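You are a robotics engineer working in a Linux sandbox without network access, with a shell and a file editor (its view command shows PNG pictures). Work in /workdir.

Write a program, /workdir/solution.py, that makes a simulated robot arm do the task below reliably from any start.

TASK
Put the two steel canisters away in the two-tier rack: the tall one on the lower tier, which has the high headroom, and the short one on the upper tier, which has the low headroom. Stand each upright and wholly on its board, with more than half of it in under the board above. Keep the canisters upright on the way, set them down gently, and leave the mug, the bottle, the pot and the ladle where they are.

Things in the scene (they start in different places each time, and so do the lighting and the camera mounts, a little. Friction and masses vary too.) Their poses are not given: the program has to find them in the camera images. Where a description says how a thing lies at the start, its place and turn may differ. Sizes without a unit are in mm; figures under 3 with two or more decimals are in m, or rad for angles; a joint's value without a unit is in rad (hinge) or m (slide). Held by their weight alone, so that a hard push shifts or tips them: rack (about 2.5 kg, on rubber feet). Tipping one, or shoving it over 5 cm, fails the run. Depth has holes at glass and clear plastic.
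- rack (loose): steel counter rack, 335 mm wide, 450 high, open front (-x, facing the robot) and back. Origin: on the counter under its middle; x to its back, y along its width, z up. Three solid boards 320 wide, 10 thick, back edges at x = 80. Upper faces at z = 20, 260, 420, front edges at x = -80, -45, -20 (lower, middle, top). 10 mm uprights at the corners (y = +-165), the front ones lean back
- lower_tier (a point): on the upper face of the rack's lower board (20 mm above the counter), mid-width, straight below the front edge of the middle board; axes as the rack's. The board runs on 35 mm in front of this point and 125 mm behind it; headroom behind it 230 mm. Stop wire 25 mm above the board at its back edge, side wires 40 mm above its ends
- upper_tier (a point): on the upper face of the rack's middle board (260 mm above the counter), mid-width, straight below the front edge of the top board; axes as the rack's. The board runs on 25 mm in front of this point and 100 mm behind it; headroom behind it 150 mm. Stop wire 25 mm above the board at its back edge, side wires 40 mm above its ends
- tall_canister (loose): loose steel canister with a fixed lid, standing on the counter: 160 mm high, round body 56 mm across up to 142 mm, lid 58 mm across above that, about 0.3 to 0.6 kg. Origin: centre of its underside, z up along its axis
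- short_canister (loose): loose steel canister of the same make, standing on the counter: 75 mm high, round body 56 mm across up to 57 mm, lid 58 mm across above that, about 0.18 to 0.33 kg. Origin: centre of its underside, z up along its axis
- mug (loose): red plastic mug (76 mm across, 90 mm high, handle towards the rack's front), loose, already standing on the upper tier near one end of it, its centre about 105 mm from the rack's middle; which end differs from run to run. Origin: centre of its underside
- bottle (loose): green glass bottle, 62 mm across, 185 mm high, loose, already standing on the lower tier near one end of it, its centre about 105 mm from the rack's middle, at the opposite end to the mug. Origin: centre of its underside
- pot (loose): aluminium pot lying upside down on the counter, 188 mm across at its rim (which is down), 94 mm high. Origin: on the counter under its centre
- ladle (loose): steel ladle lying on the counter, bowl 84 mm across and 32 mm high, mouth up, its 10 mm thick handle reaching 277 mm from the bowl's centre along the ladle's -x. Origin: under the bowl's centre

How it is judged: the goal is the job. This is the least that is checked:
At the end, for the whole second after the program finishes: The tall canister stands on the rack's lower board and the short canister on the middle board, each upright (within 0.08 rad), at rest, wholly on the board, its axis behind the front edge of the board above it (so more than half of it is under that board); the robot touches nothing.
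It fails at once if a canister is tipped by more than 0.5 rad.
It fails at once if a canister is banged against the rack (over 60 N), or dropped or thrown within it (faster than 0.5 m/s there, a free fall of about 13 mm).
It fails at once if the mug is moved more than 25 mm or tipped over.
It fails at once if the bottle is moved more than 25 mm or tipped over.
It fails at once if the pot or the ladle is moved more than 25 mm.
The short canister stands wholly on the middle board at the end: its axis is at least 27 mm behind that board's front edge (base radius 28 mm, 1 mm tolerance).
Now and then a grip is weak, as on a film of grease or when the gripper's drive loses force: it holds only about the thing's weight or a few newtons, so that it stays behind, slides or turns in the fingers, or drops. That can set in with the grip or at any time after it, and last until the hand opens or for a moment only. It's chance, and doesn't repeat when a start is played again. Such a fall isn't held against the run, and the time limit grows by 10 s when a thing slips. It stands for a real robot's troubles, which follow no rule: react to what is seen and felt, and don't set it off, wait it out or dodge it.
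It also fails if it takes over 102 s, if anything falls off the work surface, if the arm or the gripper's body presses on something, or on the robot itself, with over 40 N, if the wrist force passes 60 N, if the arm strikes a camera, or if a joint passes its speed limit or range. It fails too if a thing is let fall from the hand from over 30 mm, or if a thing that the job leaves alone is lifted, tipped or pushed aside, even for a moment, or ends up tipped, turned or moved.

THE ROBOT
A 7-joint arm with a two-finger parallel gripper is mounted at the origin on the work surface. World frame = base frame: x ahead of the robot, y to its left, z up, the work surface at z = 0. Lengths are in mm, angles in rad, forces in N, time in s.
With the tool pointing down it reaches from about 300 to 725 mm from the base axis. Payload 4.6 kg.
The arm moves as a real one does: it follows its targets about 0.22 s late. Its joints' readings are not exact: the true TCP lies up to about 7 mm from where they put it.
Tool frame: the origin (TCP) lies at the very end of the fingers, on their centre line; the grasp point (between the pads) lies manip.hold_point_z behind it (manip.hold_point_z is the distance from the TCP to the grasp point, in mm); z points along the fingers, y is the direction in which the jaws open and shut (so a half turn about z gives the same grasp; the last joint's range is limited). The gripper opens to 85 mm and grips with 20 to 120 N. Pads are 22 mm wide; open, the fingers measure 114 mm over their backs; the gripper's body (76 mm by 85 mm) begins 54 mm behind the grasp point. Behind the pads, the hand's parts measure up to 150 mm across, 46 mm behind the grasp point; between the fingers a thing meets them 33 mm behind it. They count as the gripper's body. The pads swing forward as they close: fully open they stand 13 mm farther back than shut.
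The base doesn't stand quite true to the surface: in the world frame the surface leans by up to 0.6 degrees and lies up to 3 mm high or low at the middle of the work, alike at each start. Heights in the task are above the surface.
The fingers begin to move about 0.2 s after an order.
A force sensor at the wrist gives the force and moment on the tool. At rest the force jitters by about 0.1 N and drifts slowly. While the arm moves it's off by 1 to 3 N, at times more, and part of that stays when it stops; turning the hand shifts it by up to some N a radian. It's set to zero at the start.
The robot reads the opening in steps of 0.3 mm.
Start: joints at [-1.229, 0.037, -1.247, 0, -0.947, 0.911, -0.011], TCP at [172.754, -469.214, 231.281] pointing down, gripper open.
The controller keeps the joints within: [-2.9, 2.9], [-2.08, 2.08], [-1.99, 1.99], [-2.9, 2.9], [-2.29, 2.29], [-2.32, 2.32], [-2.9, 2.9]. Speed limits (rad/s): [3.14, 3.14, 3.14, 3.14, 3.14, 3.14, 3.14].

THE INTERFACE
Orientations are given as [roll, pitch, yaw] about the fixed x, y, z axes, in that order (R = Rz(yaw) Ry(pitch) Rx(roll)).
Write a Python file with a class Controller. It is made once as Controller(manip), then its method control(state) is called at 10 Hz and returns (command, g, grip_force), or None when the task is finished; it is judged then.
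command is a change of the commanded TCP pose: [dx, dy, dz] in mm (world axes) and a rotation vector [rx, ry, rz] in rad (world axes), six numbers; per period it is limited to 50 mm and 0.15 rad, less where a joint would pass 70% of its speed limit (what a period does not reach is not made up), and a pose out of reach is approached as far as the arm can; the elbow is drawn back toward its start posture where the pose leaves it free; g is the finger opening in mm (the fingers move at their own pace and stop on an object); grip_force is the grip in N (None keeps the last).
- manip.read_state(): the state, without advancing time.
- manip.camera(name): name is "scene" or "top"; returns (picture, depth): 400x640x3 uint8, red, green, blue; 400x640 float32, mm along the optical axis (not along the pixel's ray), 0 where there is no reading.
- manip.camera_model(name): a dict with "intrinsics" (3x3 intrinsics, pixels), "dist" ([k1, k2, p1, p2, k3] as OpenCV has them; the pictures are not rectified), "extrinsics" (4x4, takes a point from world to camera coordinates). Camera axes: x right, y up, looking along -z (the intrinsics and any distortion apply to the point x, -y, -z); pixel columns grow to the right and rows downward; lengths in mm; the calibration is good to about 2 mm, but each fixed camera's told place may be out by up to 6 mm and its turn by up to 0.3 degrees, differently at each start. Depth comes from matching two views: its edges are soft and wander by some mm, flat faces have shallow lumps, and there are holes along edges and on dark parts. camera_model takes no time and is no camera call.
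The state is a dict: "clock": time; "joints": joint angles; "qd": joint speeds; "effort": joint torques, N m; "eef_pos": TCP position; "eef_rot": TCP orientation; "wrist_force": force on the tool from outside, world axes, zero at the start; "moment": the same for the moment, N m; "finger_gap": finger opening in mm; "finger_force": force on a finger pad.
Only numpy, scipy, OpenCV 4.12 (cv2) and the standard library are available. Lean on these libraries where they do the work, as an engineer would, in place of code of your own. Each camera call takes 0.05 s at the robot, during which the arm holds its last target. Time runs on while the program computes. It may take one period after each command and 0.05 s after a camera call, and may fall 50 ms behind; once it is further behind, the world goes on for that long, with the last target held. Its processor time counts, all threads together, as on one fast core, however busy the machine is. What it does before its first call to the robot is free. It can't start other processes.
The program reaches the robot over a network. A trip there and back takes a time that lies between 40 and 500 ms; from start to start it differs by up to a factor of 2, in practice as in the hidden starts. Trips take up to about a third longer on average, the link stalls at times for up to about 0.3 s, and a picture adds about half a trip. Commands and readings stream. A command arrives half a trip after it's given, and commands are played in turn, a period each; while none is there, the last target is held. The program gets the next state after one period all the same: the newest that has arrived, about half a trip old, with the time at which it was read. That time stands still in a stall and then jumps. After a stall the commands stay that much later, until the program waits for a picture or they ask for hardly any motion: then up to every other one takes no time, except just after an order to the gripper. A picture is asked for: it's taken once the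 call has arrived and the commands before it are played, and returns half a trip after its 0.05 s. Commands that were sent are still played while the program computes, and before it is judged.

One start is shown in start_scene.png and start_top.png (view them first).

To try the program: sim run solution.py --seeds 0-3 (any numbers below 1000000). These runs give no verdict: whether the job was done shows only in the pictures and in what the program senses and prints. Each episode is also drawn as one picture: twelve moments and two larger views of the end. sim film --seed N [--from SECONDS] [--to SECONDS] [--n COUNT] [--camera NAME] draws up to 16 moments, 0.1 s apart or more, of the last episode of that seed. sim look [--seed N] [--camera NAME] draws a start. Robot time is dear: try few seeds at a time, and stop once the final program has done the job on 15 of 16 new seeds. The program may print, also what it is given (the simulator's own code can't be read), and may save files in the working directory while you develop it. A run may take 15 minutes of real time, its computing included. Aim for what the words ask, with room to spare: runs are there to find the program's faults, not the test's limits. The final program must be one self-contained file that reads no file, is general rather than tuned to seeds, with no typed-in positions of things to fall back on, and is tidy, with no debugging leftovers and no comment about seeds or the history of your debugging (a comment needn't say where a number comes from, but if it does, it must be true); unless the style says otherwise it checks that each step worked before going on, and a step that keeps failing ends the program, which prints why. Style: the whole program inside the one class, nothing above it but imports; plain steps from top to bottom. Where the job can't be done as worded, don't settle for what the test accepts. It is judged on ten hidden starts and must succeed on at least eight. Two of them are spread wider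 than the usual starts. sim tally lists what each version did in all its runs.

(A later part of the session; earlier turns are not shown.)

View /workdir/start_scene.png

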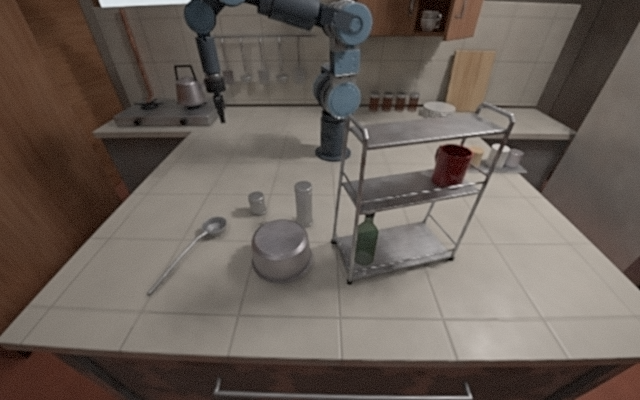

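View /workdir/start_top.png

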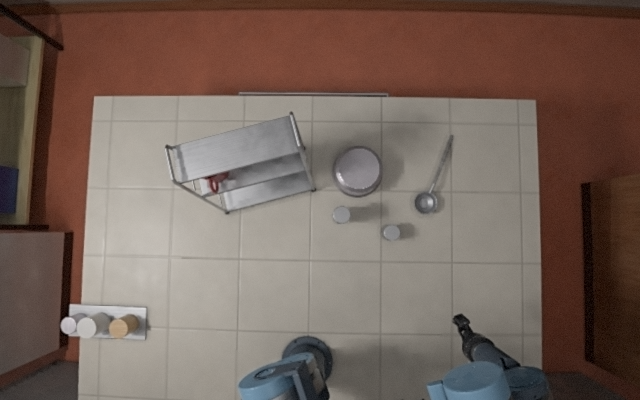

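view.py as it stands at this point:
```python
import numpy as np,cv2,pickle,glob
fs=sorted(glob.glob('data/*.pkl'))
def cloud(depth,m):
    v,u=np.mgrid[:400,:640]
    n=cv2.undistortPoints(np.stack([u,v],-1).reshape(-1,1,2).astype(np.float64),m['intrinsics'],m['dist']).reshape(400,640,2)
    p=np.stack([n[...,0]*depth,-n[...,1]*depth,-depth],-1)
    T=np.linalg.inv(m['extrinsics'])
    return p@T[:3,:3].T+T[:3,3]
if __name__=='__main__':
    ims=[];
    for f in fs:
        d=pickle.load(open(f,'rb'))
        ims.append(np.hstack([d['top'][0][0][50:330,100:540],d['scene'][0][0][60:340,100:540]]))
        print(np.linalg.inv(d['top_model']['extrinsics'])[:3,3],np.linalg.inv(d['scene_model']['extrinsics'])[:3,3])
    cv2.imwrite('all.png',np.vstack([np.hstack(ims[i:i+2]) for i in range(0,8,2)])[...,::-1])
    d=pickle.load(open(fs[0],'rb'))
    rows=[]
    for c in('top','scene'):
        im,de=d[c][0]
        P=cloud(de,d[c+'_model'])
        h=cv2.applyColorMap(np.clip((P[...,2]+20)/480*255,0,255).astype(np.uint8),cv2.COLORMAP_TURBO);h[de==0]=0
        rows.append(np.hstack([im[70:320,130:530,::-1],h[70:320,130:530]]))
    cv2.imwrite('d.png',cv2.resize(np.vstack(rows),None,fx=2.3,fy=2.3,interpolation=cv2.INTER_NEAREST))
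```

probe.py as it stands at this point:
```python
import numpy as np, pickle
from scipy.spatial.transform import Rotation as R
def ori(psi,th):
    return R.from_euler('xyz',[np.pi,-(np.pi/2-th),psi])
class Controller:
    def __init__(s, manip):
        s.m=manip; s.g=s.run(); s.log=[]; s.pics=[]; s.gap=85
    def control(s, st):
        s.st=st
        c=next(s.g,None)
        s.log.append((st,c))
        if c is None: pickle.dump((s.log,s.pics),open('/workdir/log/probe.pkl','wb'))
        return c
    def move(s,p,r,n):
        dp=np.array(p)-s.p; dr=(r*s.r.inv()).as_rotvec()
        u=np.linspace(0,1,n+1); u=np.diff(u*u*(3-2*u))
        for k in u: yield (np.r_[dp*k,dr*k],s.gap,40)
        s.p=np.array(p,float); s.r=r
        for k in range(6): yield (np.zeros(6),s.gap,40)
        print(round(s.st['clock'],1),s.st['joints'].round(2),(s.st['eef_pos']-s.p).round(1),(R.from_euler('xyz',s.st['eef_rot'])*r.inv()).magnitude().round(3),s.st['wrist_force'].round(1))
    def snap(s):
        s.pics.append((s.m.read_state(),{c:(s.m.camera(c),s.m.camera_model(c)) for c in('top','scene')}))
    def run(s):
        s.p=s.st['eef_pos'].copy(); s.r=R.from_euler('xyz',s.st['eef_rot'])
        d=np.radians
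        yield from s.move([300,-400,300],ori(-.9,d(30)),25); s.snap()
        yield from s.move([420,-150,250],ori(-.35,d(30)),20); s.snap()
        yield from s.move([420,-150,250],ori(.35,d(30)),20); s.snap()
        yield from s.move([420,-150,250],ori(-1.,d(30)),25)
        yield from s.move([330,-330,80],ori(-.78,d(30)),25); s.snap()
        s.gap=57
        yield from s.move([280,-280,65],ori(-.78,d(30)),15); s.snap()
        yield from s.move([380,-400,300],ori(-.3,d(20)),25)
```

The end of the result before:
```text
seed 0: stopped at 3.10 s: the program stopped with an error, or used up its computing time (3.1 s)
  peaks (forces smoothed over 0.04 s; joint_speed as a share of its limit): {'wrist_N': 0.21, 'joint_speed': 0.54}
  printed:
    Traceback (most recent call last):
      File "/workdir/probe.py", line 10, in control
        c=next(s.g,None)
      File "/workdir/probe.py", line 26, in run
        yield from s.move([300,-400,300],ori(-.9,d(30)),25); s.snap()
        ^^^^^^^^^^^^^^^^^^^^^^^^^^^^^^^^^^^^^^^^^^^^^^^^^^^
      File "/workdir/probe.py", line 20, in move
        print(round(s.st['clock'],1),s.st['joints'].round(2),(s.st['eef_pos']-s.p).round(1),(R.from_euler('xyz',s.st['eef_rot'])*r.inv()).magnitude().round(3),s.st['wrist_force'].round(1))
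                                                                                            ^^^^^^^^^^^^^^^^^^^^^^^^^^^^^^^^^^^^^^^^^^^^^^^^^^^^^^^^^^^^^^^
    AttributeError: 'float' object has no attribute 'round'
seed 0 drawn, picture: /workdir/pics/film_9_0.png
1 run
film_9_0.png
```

```bash
cd /workdir; sed -i 's/\.magnitude()\.round(3)/.magnitude()/' probe.py; sim run probe.py --seeds 0
```

```text
seed 0: ran (25.57 s)
  peaks (forces smoothed over 0.04 s; joint_speed as a share of its limit): {'wrist_N': 0.89, 'joint_speed': 0.7}
  printed:
    3.0 [-1.32 -0.65 -1.99  0.49 -2.13 -1.28 -0.56] [0.6 0.4 0.3] 0.001307001066507819 [ 0.1 -1.8 -3.1]
    6.4 [-0.3  -0.6  -1.99 -0.08 -2.28 -1.55  0.09] [ 26.1 -11.5  30.1] 0.03698367307964377 [-1.8 -1.6 -3.3]
    9.9 [-1.36 -0.14 -1.73  0.98 -2.12 -0.44 -1.65] [33.6  3.1 42.6] 0.05685096699714261 [-3.2 -3.  -3.3]
    13.8 [ 0.44 -0.35 -1.95 -0.77 -2.28 -1.04  1.29] [  0.5   6.7 -24.9] 0.3798156119633518 [-1.2 -1.3 -2.9]
    16.9 [-1.26  0.05 -1.99  0.81 -2.28 -1.6  -1.31] [44.2 -2.6 13.9] 0.41614876243097554 [-1.7 -1.2 -2.5]
    19.9 [-1.23 -0.07 -1.99  0.65 -2.28 -1.5  -1.11] [ 70.5 -30.2  34.9] 0.4607444594713367 [-2.4 -1.  -2.3]
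    23.8 [-1.42  0.13 -1.17  0.83 -1.69 -0.07 -1.3 ] [ 66.7 -13.5  30.1] 0.4833948861508865 [-2.7 -2.2 -2.7]
seed 0 drawn, picture: /workdir/pics/film_10_0.png
1 run
```

View /workdir/pics/film_10_0.png

```bash
cd /workdir; cat > kin.py <<'E'
import numpy as np,pickle
from scipy.spatial.transform import Rotation as R
from scipy.optimize import least_squares
log,pics=pickle.load(open('log/probe.pkl','rb'))
Q=np.array([s['joints'] for s,c in log]);P=np.array([s['eef_pos'] for s,c in log]);Rs=R.from_euler('xyz',[s['eef_rot'] for s,c in log])
import itertools
best=[]
for ax in itertools.product('XZ',repeat=2):
  for sg in itertools.product([1,-1],repeat=6):
    A=['Z','Y','Y',ax[0],'Y','Y',ax[1]];S=(1,)+sg
    r=R.identity(len(Q))
    for a,s,q in zip(A,S,Q.T): r=r*R.from_euler(a,s*q)
    off=r.inv()*Rs
    best.append((np.mean((off*off.mean().inv()).magnitude()),A,S,off.mean().as_matrix().round(3)))
best.sort(key=lambda b:b[0])
for b in best[:3]:print(b)
_,A,S,_=best[0]
r=R.identity(len(Q));M=[]
for a,s,q in zip(A,S,Q.T):
    r=r*R.from_euler(a,s*q);M.append(r.as_matrix())
M=np.concatenate(M,2).reshape(-1,21)
x=np.linalg.lstsq(M,P.ravel(),rcond=1e-6)[0];print(x.reshape(7,3).round(2),np.abs(M@x-P.ravel()).max())
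E
python3 kin.py
```

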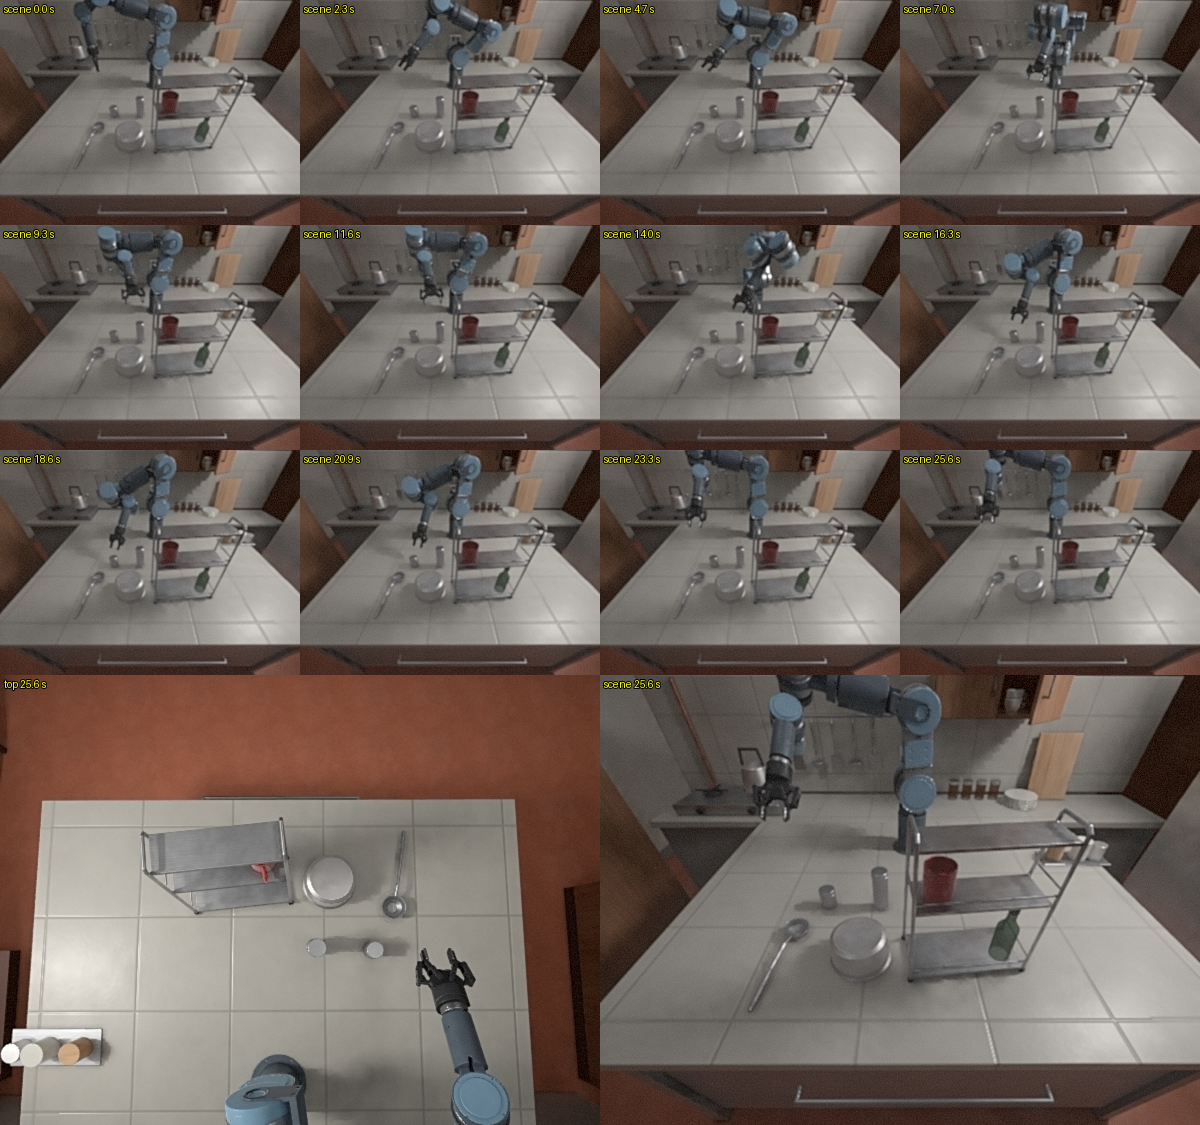

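```text
(np.float64(6.27799370066616e-16), ['Z', 'Y', 'Y', 'Z', 'Y', 'Y', 'Z'], (1, 1, -1, 1, -1, 1, 1), array([[-1.,  0.,  0.],
       [-0., -1., -0.],
       [ 0., -0.,  1.]]))
(np.float64(0.3334791977411697), ['Z', 'Y', 'Y', 'Z', 'Y', 'Y', 'Z'], (1, -1, 1, 1, 1, -1, 1), array([[ 0.061,  0.002, -0.998],
       [ 0.002, -1.   , -0.002],
       [-0.998, -0.002, -0.061]]))
(np.float64(0.4238518013231448), ['Z', 'Y', 'Y', 'Z', 'Y', 'Y', 'Z'], (1, -1, 1, -1, -1, 1, -1), array([[ 0.998, -0.017,  0.068],
       [-0.02 , -0.999,  0.041],
       [ 0.068, -0.043, -0.997]]))
[[ -0.     4.28 295.29]
 [  0.     4.28 277.35]
 [ -0.     4.28 197.93]
 [  0.    -2.4  197.93]
 [ -0.    -2.4  139.3 ]
 [ -0.    -2.4  183.89]
 [ -0.    -0.   183.88]] 1.2505552149377763e-12
```

```bash
cd /workdir; cat > arm.py <<'E'
import numpy as np
from scipy.spatial.transform import Rotation as R
AX=np.array([[0,0,1],[0,1,0],[0,-1,0],[0,0,1],[0,-1,0],[0,1,0],[0,0,1.]])
L=np.array([[0,12.84,295.29],[0,0,277.35],[0,0,395.86],[0,-7.2,0],[0,0,139.3],[0,0,367.77],[0,0,0]])
LIM=np.array([2.9,2.08,1.99,2.9,2.29,2.32,2.9])
Q0=np.array([-1.229,0.037,-1.247,0,-0.947,0.911,-0.011])
def fk(q):
    Rj=R.from_rotvec(AX*q[:,None]).as_matrix();M=np.eye(3);p=np.zeros(3);o=[];a=[]
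    for i in range(7):
        o.append(p);a.append(M@AX[i]);M=M@Rj[i];p=p+M@L[i]
    o=np.array(o);a=np.array(a)
    return p,M@np.diag([-1,-1,1]),np.vstack([np.cross(a,p-o).T,a.T]),o
def ori(psi,th): return R.from_euler('xyz',[np.pi,-(np.pi/2-th),psi]).as_matrix()
E
cat > ws.py <<'E'
from arm import *
from scipy.optimize import minimize
def best(p,M):
    def eq(x):
        pp,MM,J,o=fk(x[:7]);return np.r_[(pp-p)/300,R.from_matrix(MM@M.T).as_rotvec()]
    b=-9,None
    for q in ([0,-.3,-1.8,0,-2,-1,0],[-.6,0,-1.8,.8,-2,-1,-1],[.6,0,-1.8,-.8,-2,-1,1]):
        r=minimize(lambda x:-x[7],np.r_[q,0],constraints=[dict(type='eq',fun=eq),dict(type='ineq',fun=lambda x:np.r_[LIM-x[:7]-x[7],LIM+x[:7]-x[7]])],method='SLSQP')
        if r.success and r.x[7]>b[0]: b=r.x[7],r.x[:7]
    return b
for th in(30,40,50):
  for z in (55,145,320):
    for dl in (0,30,60):
        print(th,z,dl,[round(float(best(np.array([r,0,z]),ori(np.radians(dl),np.radians(th)))[0]),2) for r in(350,400,450,500,550,650)],flush=True)
E
time python3 ws.py
cat > per0.py <<'E'
from view import *
from scipy import ndimage as ni
for f in fs:
    d=pickle.load(open(f,'rb'));de=d['top'][0][1];P=cloud(de,d['top_model']);ok=(de>0)&(P[...,0]>200)&(P[...,0]<850)&(abs(P[...,1])<600)
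    t=P[ok&(abs(P[...,2])<15)];A=np.c_[t[:,:2],np.ones(len(t))];c=np.linalg.lstsq(A,t[:,2],rcond=None)[0]
    h=P[...,2]-P[...,:2]@c[:2]-c[2]
    print(f,c.round(4),(t[:,2]-A@c).std().round(2))
    for z in(75,160,94,420):
        lab,n=ni.label(ok&(abs(h-z)<7))
        for i in range(1,n+1):
            m=lab==i
            if m.sum()>90 and ni.binary_erosion(m,iterations=2).any(): 
                (x,y),s,a=cv2.minAreaRect(P[m][:,:2].astype(np.float32));print('  ',z,np.round([x,y,*s,a,np.median(h[m])],1),m.sum())
E
python3 per0.py
```

```text
30 55 0 [-0.65, -0.52, -0.37, -0.21, -0.05, 0.27]
30 55 30 [-0.36, -0.32, -0.23, -0.12, 0.0, 0.28]
30 55 60 [0.23, 0.3, 0.39, 0.49, 0.59, 0.83]
30 145 0 [-0.72, -0.56, -0.39, -0.21, -0.03, 0.28]
30 145 30 [-0.36, -0.3, -0.2, -0.09, 0.04, 0.32]
30 145 60 [0.21, 0.29, 0.38, 0.48, 0.59, 0.83]
30 320 0 [-0.11, -0.08, -0.01, 0.11, 0.22, 0.44]
30 320 30 [-0.05, 0.0, 0.08, 0.17, 0.28, 0.51]
30 320 60 [0.35, 0.42, 0.5, 0.59, 0.7, 0.93]
40 55 0 [-0.63, -0.45, -0.27, -0.08, 0.08, 0.34]
40 55 30 [-0.39, -0.3, -0.17, -0.03, 0.12, 0.42]
40 55 60 [0.18, 0.27, 0.37, 0.48, 0.6, 0.85]
40 145 0 [-0.49, -0.38, -0.22, -0.06, 0.12, 0.41]
40 145 30 [-0.28, -0.18, -0.06, 0.07, 0.2, 0.48]
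40 145 60 [0.21, 0.3, 0.4, 0.51, 0.62, 0.87]
40 320 0 [0.08, 0.14, 0.21, 0.3, 0.4, 0.6]
40 320 30 [0.1, 0.17, 0.26, 0.35, 0.46, 0.69]
40 320 60 [0.42, 0.49, 0.58, 0.68, 0.78, 1.03]
50 55 0 [-0.45, -0.29, -0.1, 0.08, 0.23, 0.51]
50 55 30 [-0.3, -0.16, -0.0, 0.15, 0.3, 0.58]
50 55 60 [0.16, 0.27, 0.39, 0.51, 0.63, 0.89]
50 145 0 [-0.25, -0.12, 0.03, 0.17, 0.3, 0.56]
50 145 30 [-0.13, -0.01, 0.12, 0.25, 0.38, 0.64]
50 145 60 [0.23, 0.33, 0.44, 0.56, 0.68, 0.93]
50 320 0 [0.26, 0.32, 0.39, 0.48, 0.57, 0.78]
50 320 30 [0.27, 0.35, 0.44, 0.53, 0.63, 0.86]
50 320 60 [0.5, 0.58, 0.67, 0.77, 0.88, 1.13]
data/0_867.pkl [-5.500e-03  6.300e-03  1.069e+01] 2.9
   75 [ 442.5 -315.    51.3   40.1   89.2   74.5] 173
   160 [ 453.1 -120.7   46.2   46.3   44.6  158.5] 187
   94 [ 673.3 -174.5  147.7  149.3   76.8   93.1] 1505
   420 [702.5 129.  101.6 330.7   6.  419.6] 4561
data/1_868.pkl [-1.4000e-03  5.5000e-03  9.1844e+00] 2.95
   75 [ 585.8 -257.7   45.    49.1    2.8   75.3] 151
   160 [ 528.4 -122.5   42.    48.7    1.4  160.2] 172
   94 [ 709.9 -159.5  151.2  149.4   63.7   93.8] 1461
   420 [695.8 263.8 103.8 334.1   8.2 420. ] 4359
data/2_870.pkl [-5.0000e-03  2.6000e-03  7.4307e+00] 3.26
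   75 [ 5.344e+02 -1.478e+02  4.840e+01  4.850e+01  1.000e-01  7.400e+01] 168
   160 [ 517.6 -319.9   41.8   51.8    1.9  159.6] 181
   94 [ 712.5 -186.7  155.1  151.1   80.    93.2] 1529
   420 [701.  215.3 101.6 331.6  15.4 420. ] 4360
data/3_866.pkl [-0.0059  0.0111  2.4855] 3.59
   75 [523.7 -14.3  48.9  51.2  44.1  73.2] 172
   160 [ 491.6 -185.3   45.3   45.7   43.1  159.8] 172
   94 [ 691.1 -166.   149.5  153.2   43.4   93.3] 1479
   420 [678.5 236.8 106.3 323.3  22.7 420.6] 4339
data/4_1618.pkl [-5.8000e-03  5.8000e-03  5.9078e+00] 3.34
   75 [ 492.2 -365.2   44.6   51.8    0.7   73.8] 168
   160 [592.6 -64.   46.1  39.    0.7 158.2] 160
   94 [ 729.4 -211.2  153.7  151.9   70.    92.8] 1470
   420 [694.5 276.9  98.1 333.9   7.1 418.8] 4058
data/5_1627.pkl [-1.0000e-03  5.0000e-03  3.6085e+00] 3.22
   75 [ 584.5 -269.8   48.    49.4    2.    73.1] 168
   160 [ 549.9 -179.5   44.7   50.2   46.3  158.7] 195
   94 [ 724.5 -183.5  150.9  150.5   63.9   93.5] 1532
   420 [686.  228.5 100.8 329.5  10.1 419.9] 4336
data/6_1621.pkl [-4.6000e-03  6.2000e-03  5.3303e+00] 3.28
   75 [476.8 -98.7  43.3  45.9  44.2  74.2] 148
   160 [ 469.3 -292.9   48.8   41.4   89.   159.8] 168
   94 [ 696.2 -178.1  151.4  148.2   51.9   93.1] 1471
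   420 [653.7 314.  101.9 334.4  10.7 419.5] 4416
data/7_1624.pkl [-3.7000e-03  1.5000e-03  5.4156e+00] 3.25
   75 [ 472.6 -330.6   48.4   44.7   76.6   74.6] 164
   160 [514.5  37.1  45.6  51.4  27.1 158.6] 195
   94 [ 691.1 -182.9  149.4  150.8   22.3   93. ] 1533
   420 [659.8 165.4 102.2 325.5  12.  420.3] 4497

real	0m12.882s
user	0m13.409s
sys	0m0.064s
```

```bash
cd /workdir; cat > ns.py <<'E'
from arm import *
import pickle
np.set_printoptions(suppress=True,linewidth=160)
log,pics=pickle.load(open('log/probe.pkl','rb'))
pq=None
for i,(s,c) in enumerate(log):
    q=s['joints'];p,M,J,o=fk(q);n=np.linalg.svd(J)[2][-1];n*=np.sign(n[0])
    if pq is not None and (i<62 or i>150) and i%2==0: print(i,round(s['clock'],2),q.round(3),n.round(2),(n@(q-Q0)).round(3),(n@(q-pq)).round(4))
    pq=q
import cv2
cv2.imwrite('d.png',np.vstack([np.hstack([cv2.resize(p[c][0][0][a:a+200,b:b+280,::-1],None,fx=3,fy=3,interpolation=cv2.INTER_CUBIC) for c,a,b in(('top',130,260),('scene',0,130))]) for s,p in (pics[1],pics[4])]))
E
python3 ns.py
```

View /workdir/d.png

```text
2 0.08 [-1.229  0.037 -1.247  0.    -0.947  0.911 -0.011] [ 0.   -0.23 -0.4  -0.    0.7   0.54 -0.  ] -0.0 0.0
4 0.27 [-1.229  0.037 -1.247  0.    -0.947  0.911 -0.011] [ 0.   -0.23 -0.4  -0.    0.7   0.54 -0.  ] -0.0 0.0001
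6 0.48 [-1.228  0.018 -1.264  0.002 -0.95   0.895 -0.013] [ 0.   -0.23 -0.39 -0.    0.7   0.54 -0.  ] -0.0 -0.0002
8 0.68 [-1.224 -0.034 -1.308  0.009 -0.96   0.853 -0.018] [ 0.   -0.23 -0.39 -0.    0.7   0.55 -0.  ] -0.001 -0.0001
10 0.89 [-1.216 -0.126 -1.388  0.022 -0.976  0.779 -0.027] [ 0.   -0.24 -0.38 -0.    0.7   0.56 -0.  ] -0.002 -0.0003
12 1.07 [-1.208 -0.234 -1.48   0.037 -0.993  0.694 -0.04 ] [ 0.01 -0.24 -0.37 -0.    0.7   0.57  0.  ] -0.005 -0.0002
14 1.26 [-1.199 -0.361 -1.587  0.055 -1.013  0.597 -0.056] [ 0.01 -0.25 -0.35 -0.    0.69  0.58  0.  ] -0.009 -0.0001
16 1.46 [-1.188 -0.514 -1.714  0.079 -1.035  0.483 -0.078] [ 0.01 -0.26 -0.34 -0.    0.68  0.6   0.01] -0.013 0.0001
18 1.67 [-1.179 -0.68  -1.849  0.106 -1.062  0.361 -0.105] [ 0.02 -0.28 -0.33 -0.01  0.66  0.61  0.01] -0.016 -0.0026
20 1.88 [-1.177 -0.81  -1.948  0.141 -1.156  0.173 -0.142] [ 0.03 -0.31 -0.32 -0.02  0.64  0.63  0.02] -0.115 -0.0806
22 2.08 [-1.193 -0.854 -1.979  0.192 -1.371 -0.138 -0.2  ] [ 0.03 -0.35 -0.3  -0.02  0.6   0.65  0.04] -0.421 -0.1531
24 2.27 [-1.225 -0.84  -1.986  0.26  -1.593 -0.46  -0.278] [ 0.01 -0.37 -0.26 -0.03  0.57  0.68  0.05] -0.8 -0.2188
26 2.48 [-1.273 -0.78  -1.989  0.355 -1.827 -0.809 -0.391] [ 0.03  0.38  0.21  0.01 -0.54 -0.71 -0.04] 1.26 0.2127
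28 2.64 [-1.304 -0.714 -1.99   0.43  -1.989 -1.056 -0.482] [ 0.07  0.38  0.17 -0.   -0.52 -0.74 -0.03] 1.604 0.1483
30 2.86 [-1.321 -0.656 -1.991  0.486 -2.111 -1.244 -0.55 ] [ 0.11  0.36  0.13 -0.01 -0.51 -0.76 -0.02] 1.874 0.041
32 3.93 [-1.326 -0.64  -1.99   0.497 -2.14  -1.29  -0.567] [ 0.11  0.36  0.13 -0.01 -0.51 -0.76 -0.02] 1.941 0.0189
34 4.11 [-1.326 -0.64  -1.99   0.497 -2.14  -1.29  -0.567] [ 0.11  0.36  0.13 -0.01 -0.51 -0.76 -0.02] 1.941 0.0
36 4.33 [-1.326 -0.634 -1.99   0.501 -2.151 -1.306 -0.573] [ 0.12  0.36  0.12 -0.01 -0.5  -0.77 -0.02] 1.965 0.018
38 4.54 [-1.309 -0.599 -1.99   0.52  -2.234 -1.419 -0.599] [ 0.14  0.34  0.1  -0.02 -0.5  -0.78 -0.  ] 2.137 0.0813
40 4.74 [-1.236 -0.595 -1.99   0.486 -2.277 -1.476 -0.56 ] [ 0.15  0.33  0.08 -0.04 -0.49 -0.78  0.02] 2.216 0.0462
42 4.92 [-1.116 -0.613 -1.99   0.398 -2.283 -1.493 -0.458] [ 0.15  0.33  0.08 -0.07 -0.49 -0.78  0.05] 2.232 0.0183
44 5.12 [-0.892 -0.633 -1.99   0.209 -2.283 -1.511 -0.244] [ 0.11  0.33  0.06 -0.08 -0.5  -0.78  0.07] 2.301 0.0384
46 5.33 [-0.683 -0.641 -1.99   0.047 -2.283 -1.515 -0.067] [ 0.03  0.33  0.05 -0.03 -0.51 -0.79  0.03] 2.351 0.0052
48 5.54 [-0.547 -0.64  -1.99  -0.013 -2.283 -1.514  0.005] [ 0.01 -0.33 -0.05 -0.01  0.51  0.79  0.01] -2.335 0.0008
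50 5.72 [-0.458 -0.631 -1.99  -0.037 -2.283 -1.518  0.036] [ 0.02 -0.33 -0.05 -0.02  0.51  0.79  0.02] -2.327 -0.0028
52 5.92 [-0.38  -0.617 -1.99  -0.056 -2.283 -1.529  0.059] [ 0.03 -0.33 -0.05 -0.02  0.51  0.79  0.02] -2.33 -0.0052
54 6.12 [-0.328 -0.603 -1.99  -0.07  -2.283 -1.54   0.075] [ 0.04 -0.33 -0.05 -0.02  0.51  0.79  0.02] -2.336 -0.0057
56 6.33 [-0.304 -0.597 -1.991 -0.078 -2.283 -1.545  0.085] [ 0.04 -0.33 -0.05 -0.02  0.51  0.79  0.02] -2.338 -0.0017
58 7.38 [-0.298 -0.596 -1.992 -0.081 -2.283 -1.547  0.088] [ 0.04 -0.33 -0.05 -0.02  0.51  0.79  0.02] -2.338 -0.0004
60 7.57 [-0.298 -0.596 -1.992 -0.081 -2.283 -1.547  0.088] [ 0.04 -0.33 -0.05 -0.02  0.51  0.79  0.02] -2.338 -0.0
152 18.47 [-1.261  0.043 -1.992  0.805 -2.283 -1.588 -1.296] [ 0.07  0.31  0.05  0.21 -0.51 -0.74 -0.23] 2.936 -0.0074
154 18.68 [-1.256  0.026 -1.992  0.779 -2.283 -1.576 -1.266] [ 0.07  0.32  0.05  0.19 -0.51 -0.74 -0.21] 2.898 -0.0092
156 18.89 [-1.252  0.007 -1.992  0.752 -2.283 -1.562 -1.234] [ 0.07  0.32  0.06  0.18 -0.51 -0.75 -0.2 ] 2.855 -0.0138
158 19.08 [-1.246 -0.015 -1.992  0.721 -2.283 -1.544 -1.197] [ 0.07  0.32  0.06  0.16 -0.51 -0.75 -0.18] 2.806 -0.0182
160 19.29 [-1.24  -0.038 -1.992  0.689 -2.283 -1.525 -1.159] [ 0.07  0.32  0.06  0.15 -0.51 -0.76 -0.17] 2.756 -0.014
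162 19.5 [-1.236 -0.057 -1.992  0.664 -2.283 -1.509 -1.129] [ 0.07  0.32  0.06  0.14 -0.51 -0.76 -0.16] 2.717 -0.0104
164 19.71 [-1.233 -0.068 -1.992  0.65  -2.283 -1.499 -1.112] [ 0.07  0.32  0.06  0.13 -0.51 -0.76 -0.15] 2.695 -0.0073
166 19.9 [-1.232 -0.071 -1.992  0.647 -2.283 -1.497 -1.108] [ 0.07  0.32  0.06  0.13 -0.51 -0.76 -0.15] 2.689 -0.0014
168 20.93 [-1.232 -0.071 -1.992  0.646 -2.283 -1.496 -1.107] [ 0.07  0.32  0.06  0.13 -0.51 -0.76 -0.15] 2.687 0.0
170 21.15 [-1.232 -0.071 -1.992  0.646 -2.283 -1.495 -1.107] [ 0.07  0.32  0.06  0.13 -0.51 -0.76 -0.15] 2.686 -0.0007
172 21.36 [-1.234 -0.071 -1.982  0.646 -2.283 -1.484 -1.111] [ 0.07  0.32  0.07  0.12 -0.52 -0.76 -0.14] 2.67 -0.0051
174 21.55 [-1.244 -0.066 -1.952  0.65  -2.283 -1.452 -1.122] [ 0.08  0.32  0.07  0.11 -0.52 -0.77 -0.12] 2.627 -0.0112
176 21.75 [-1.261 -0.054 -1.896  0.657 -2.283 -1.395 -1.142] [ 0.09  0.31  0.09  0.08 -0.53 -0.77 -0.09] 2.551 -0.0184
178 21.96 [-1.281 -0.033 -1.813  0.667 -2.283 -1.312 -1.168] [ 0.1   0.3   0.1   0.05 -0.55 -0.76 -0.06] 2.447 -0.0261
180 22.15 [-1.306 -0.015 -1.723  0.679 -2.28  -1.188 -1.191] [ 0.1   0.3   0.12  0.03 -0.56 -0.76 -0.03] 2.308 -0.0481
182 22.36 [-1.335  0.001 -1.619  0.696 -2.21  -1.006 -1.214] [ 0.1   0.3   0.17  0.01 -0.57 -0.74 -0.01] 2.068 -0.1539
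184 22.55 [-1.355  0.016 -1.544  0.711 -2.154 -0.874 -1.23 ] [ 0.09  0.31  0.21 -0.   -0.58 -0.72  0.  ] 1.9 -0.0601
186 22.74 [-1.369  0.033 -1.48   0.725 -2.105 -0.762 -1.242] [ 0.08  0.31  0.24 -0.01 -0.59 -0.7   0.02] 1.765 -0.0573
188 22.95 [-1.387  0.064 -1.384  0.75  -2.025 -0.598 -1.258] [ 0.07  0.31  0.28 -0.01 -0.6  -0.67  0.03] 1.575 -0.061
190 23.14 [-1.401  0.095 -1.299  0.774 -1.946 -0.448 -1.272] [ 0.06  0.32  0.32 -0.01 -0.61 -0.65  0.05] 1.413 -0.0573
192 23.36 [-1.412  0.124 -1.222  0.799 -1.858 -0.296 -1.284] [ 0.05  0.32  0.36 -0.01 -0.62 -0.62  0.06] 1.257 -0.0519
194 23.55 [-1.418  0.139 -1.18   0.816 -1.784 -0.184 -1.292] [ 0.03  0.32  0.38 -0.01 -0.62 -0.6   0.06] 1.145 -0.0519
196 23.72 [-1.421  0.14  -1.167  0.825 -1.727 -0.109 -1.298] [ 0.02  0.32  0.39 -0.   -0.62 -0.59  0.07] 1.066 -0.0295
```

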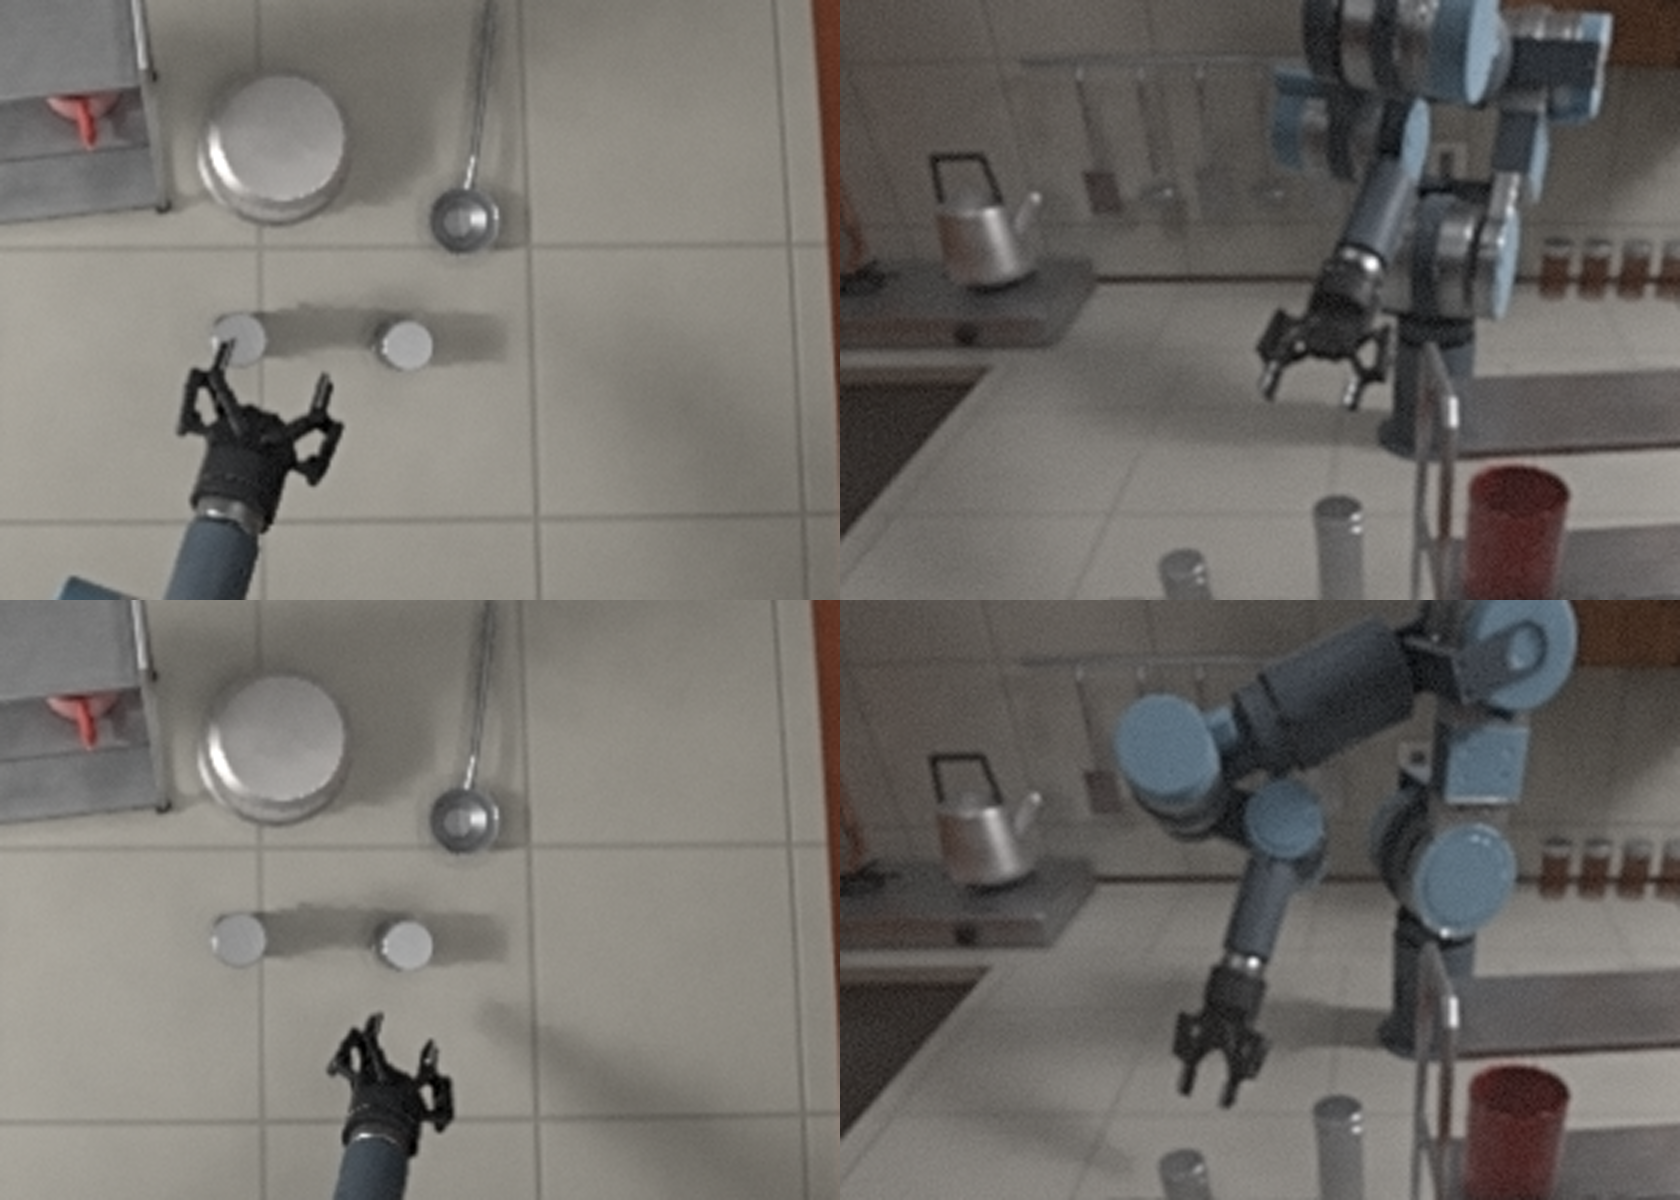

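```bash
cd /workdir; cat > hand.py <<'E'
from view import *
from arm import *
import sys
log,pics=pickle.load(open(sys.argv[1],'rb'))
rows=[]
for s,p in pics[:5]:
    M=R.from_euler('xyz',s['eef_rot']).as_matrix()
    im=np.full((700,360,3),255,np.uint8)
    for g in range(-300,50,20): cv2.line(im,(0,80-2*g),(360,80-2*g),(220,220,220) if g%100 else (150,150,255))
    im2=im.copy()
    for i in (im,im2):
        for g in range(-80,81,20): cv2.line(i,(180+2*g,0),(180+2*g,700),(220,220,220) if g else (150,150,255))
    for c in('top','scene'):
        (rgb,de),m=p[c];T=(cloud(de,m)-s['eef_pos'])@M
        k=(de>0)&(abs(T[...,0])<60)&(abs(T[...,1])<90)&(T[...,2]>-300)&(T[...,2]<15)
        for t,col in zip(T[k],rgb[k]):
            if c=='top': cv2.circle(im,(int(180+2*t[1]),int(80-2*t[2])),2,tuple(int(x) for x in col[::-1]),-1)
            cv2.circle(im2,(int(180+2*t[0]),int(80-2*t[2])),1,(255,0,0) if c=='top' else (0,150,0),-1)
    rows.append(np.vstack([im,im2]))
cv2.imwrite('d.png',np.hstack(rows))
E
python3 hand.py log/probe.pkl
cat > ws2.py <<'E'
from arm import *
def ik(p,M,q,n=8):
    for i in range(n):
        pp,MM,J,o=fk(q);J[:3]/=1000;e=np.r_[(p-pp)/1000,R.from_matrix(M@MM.T).as_rotvec()]
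        Jp=J.T@np.linalg.inv(J@J.T+1e-5*np.eye(6));q=q+Jp@e+.5*(np.eye(7)-Jp@J)@(Q0-q)
    return q
p0,M0,_,_=fk(Q0)
for th in(30,35):
 for z in (45,130,310):
  for dl in (-60,-40,0,20,40,60,75):
    row=[]
    for r in (420,470,520,570,620,670,720):
        q=Q0.copy();b=-.3
        for u in np.linspace(0,1,12):
            a=-1.218*(1-u)+u*b;rr=500*(1-u)+u*r
            q=ik(np.array([rr*np.cos(a),rr*np.sin(a),231*(1-u)+u*z]),ori(a+u*np.radians(dl),np.radians(90*(1-u)+u*th)),q)
        m=LIM-abs(q);row.append('%5.2f(%d)'%(m.min(),m.argmin()+1))
    print(th,z,dl,*row)
E
python3 ws2.py
```

View /workdir/d.png

```text
30 45 -60 -0.19(3) -0.08(3)  0.04(3)  0.18(3)  0.33(3)  0.50(3)  0.68(3)
30 45 -40 -0.70(3) -0.59(3) -0.45(3) -0.31(3) -0.15(3)  0.00(3)  0.17(3)
30 45 0 -1.18(3) -1.09(3) -1.01(3) -0.94(3) -0.59(3) -0.40(3) -0.24(3)
30 45 20 -0.90(3) -0.92(3) -0.88(3) -0.68(3) -0.50(3) -0.33(3) -0.16(3)
30 45 40 -0.57(3) -0.47(3) -0.35(3) -0.22(3) -0.07(3)  0.08(3)  0.25(3)
30 45 60 -0.11(3) -0.00(3)  0.12(3)  0.26(3)  0.41(3)  0.57(3)  0.75(3)
30 45 75  0.20(3)  0.32(3)  0.46(3)  0.61(3)  0.76(7)  0.83(7)  0.91(7)
30 130 -60 -0.17(3) -0.07(3)  0.05(3)  0.19(3)  0.33(3)  0.50(3)  0.68(3)
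30 130 -40 -0.61(3) -0.56(3) -0.44(3) -0.30(3) -0.15(3)  0.01(3)  0.18(3)
30 130 0 -0.89(3) -0.82(3) -0.71(3) -0.62(3) -0.52(3) -0.41(3) -0.27(3)
30 130 20 -0.75(3) -0.76(3) -0.75(3) -0.63(3) -0.47(3) -0.30(3) -0.13(3)
30 130 40 -0.50(3) -0.43(3) -0.33(3) -0.20(3) -0.06(3)  0.09(3)  0.26(3)
30 130 60 -0.09(3)  0.01(3)  0.13(3)  0.26(3)  0.41(3)  0.57(3)  0.75(3)
30 130 75  0.22(3)  0.34(3)  0.47(3)  0.62(3)  0.78(3)  0.94(7)  1.01(7)
30 310 -60  0.05(3)  0.13(3)  0.24(3)  0.36(3)  0.50(3)  0.66(3)  0.83(3)
30 310 -40 -0.34(3) -0.29(3) -0.19(3) -0.07(3)  0.06(3)  0.20(3)  0.36(3)
30 310 0 -0.32(3) -0.32(3) -0.29(3) -0.24(3) -0.17(3) -0.07(3)  0.05(3)
30 310 20 -0.29(3) -0.38(3) -0.35(3) -0.26(3) -0.15(3) -0.02(3)  0.13(3)
30 310 40 -0.19(3) -0.14(3) -0.06(3)  0.04(3)  0.16(3)  0.30(3)  0.45(3)
30 310 60  0.14(3)  0.22(3)  0.33(3)  0.45(3)  0.58(3)  0.74(3)  0.91(3)
30 310 75  0.41(3)  0.52(3)  0.64(3)  0.78(3)  0.94(3)  1.12(3)  1.14(6)
35 45 -60 -0.22(3) -0.10(3)  0.03(3)  0.17(3)  0.33(3)  0.50(3)  0.68(3)
35 45 -40 -0.69(3) -0.58(3) -0.44(3) -0.29(3) -0.13(3)  0.03(3)  0.21(3)
35 45 0 -1.02(3) -0.90(3) -0.80(3) -0.70(3) -0.60(3) -0.27(3) -0.13(3)
35 45 20 -0.86(3) -0.86(3) -0.79(3) -0.61(3) -0.43(3) -0.26(3) -0.08(3)
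35 45 40 -0.56(3) -0.47(3) -0.34(3) -0.20(3) -0.05(3)  0.11(3)  0.28(3)
35 45 60 -0.13(3) -0.02(3)  0.11(3)  0.25(3)  0.40(3)  0.57(3)  0.75(3)
35 45 75  0.17(3)  0.29(3)  0.43(3)  0.59(3)  0.76(3)  0.88(7)  0.95(7)
35 130 -60 -0.17(3) -0.06(3)  0.06(3)  0.20(3)  0.35(3)  0.52(3)  0.70(3)
35 130 -40 -0.57(3) -0.51(3) -0.39(3) -0.25(3) -0.10(3)  0.06(3)  0.23(3)
35 130 0 -0.75(3) -0.63(3) -0.55(3) -0.48(3) -0.38(3) -0.25(3) -0.11(3)
35 130 20 -0.69(3) -0.69(3) -0.64(3) -0.52(3) -0.37(3) -0.20(3) -0.03(3)
35 130 40 -0.47(3) -0.39(3) -0.28(3) -0.15(3) -0.01(3)  0.15(3)  0.31(3)
35 130 60 -0.09(3)  0.02(3)  0.14(3)  0.28(3)  0.43(3)  0.59(3)  0.77(3)
35 130 75  0.20(3)  0.32(3)  0.46(3)  0.61(3)  0.78(3)  0.96(3)  1.05(7)
35 310 -60  0.10(3)  0.18(3)  0.29(3)  0.41(3)  0.56(3)  0.71(3)  0.89(3)
35 310 -40 -0.27(3) -0.20(3) -0.10(3)  0.02(3)  0.15(3)  0.29(3)  0.45(3)
35 310 0 -0.41(3) -0.23(3) -0.20(3) -0.14(3) -0.06(3)  0.04(3)  0.16(3)
35 310 20 -0.22(3) -0.29(3) -0.22(3) -0.13(3) -0.02(3)  0.11(3)  0.25(3)
35 310 40 -0.12(3) -0.06(3)  0.02(3)  0.12(3)  0.25(3)  0.38(3)  0.54(3)
35 310 60  0.18(3)  0.27(3)  0.38(3)  0.50(3)  0.64(3)  0.79(3)  0.97(3)
35 310 75  0.44(3)  0.55(3)  0.67(3)  0.81(3)  0.97(3)  1.16(3)  1.12(6)
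```

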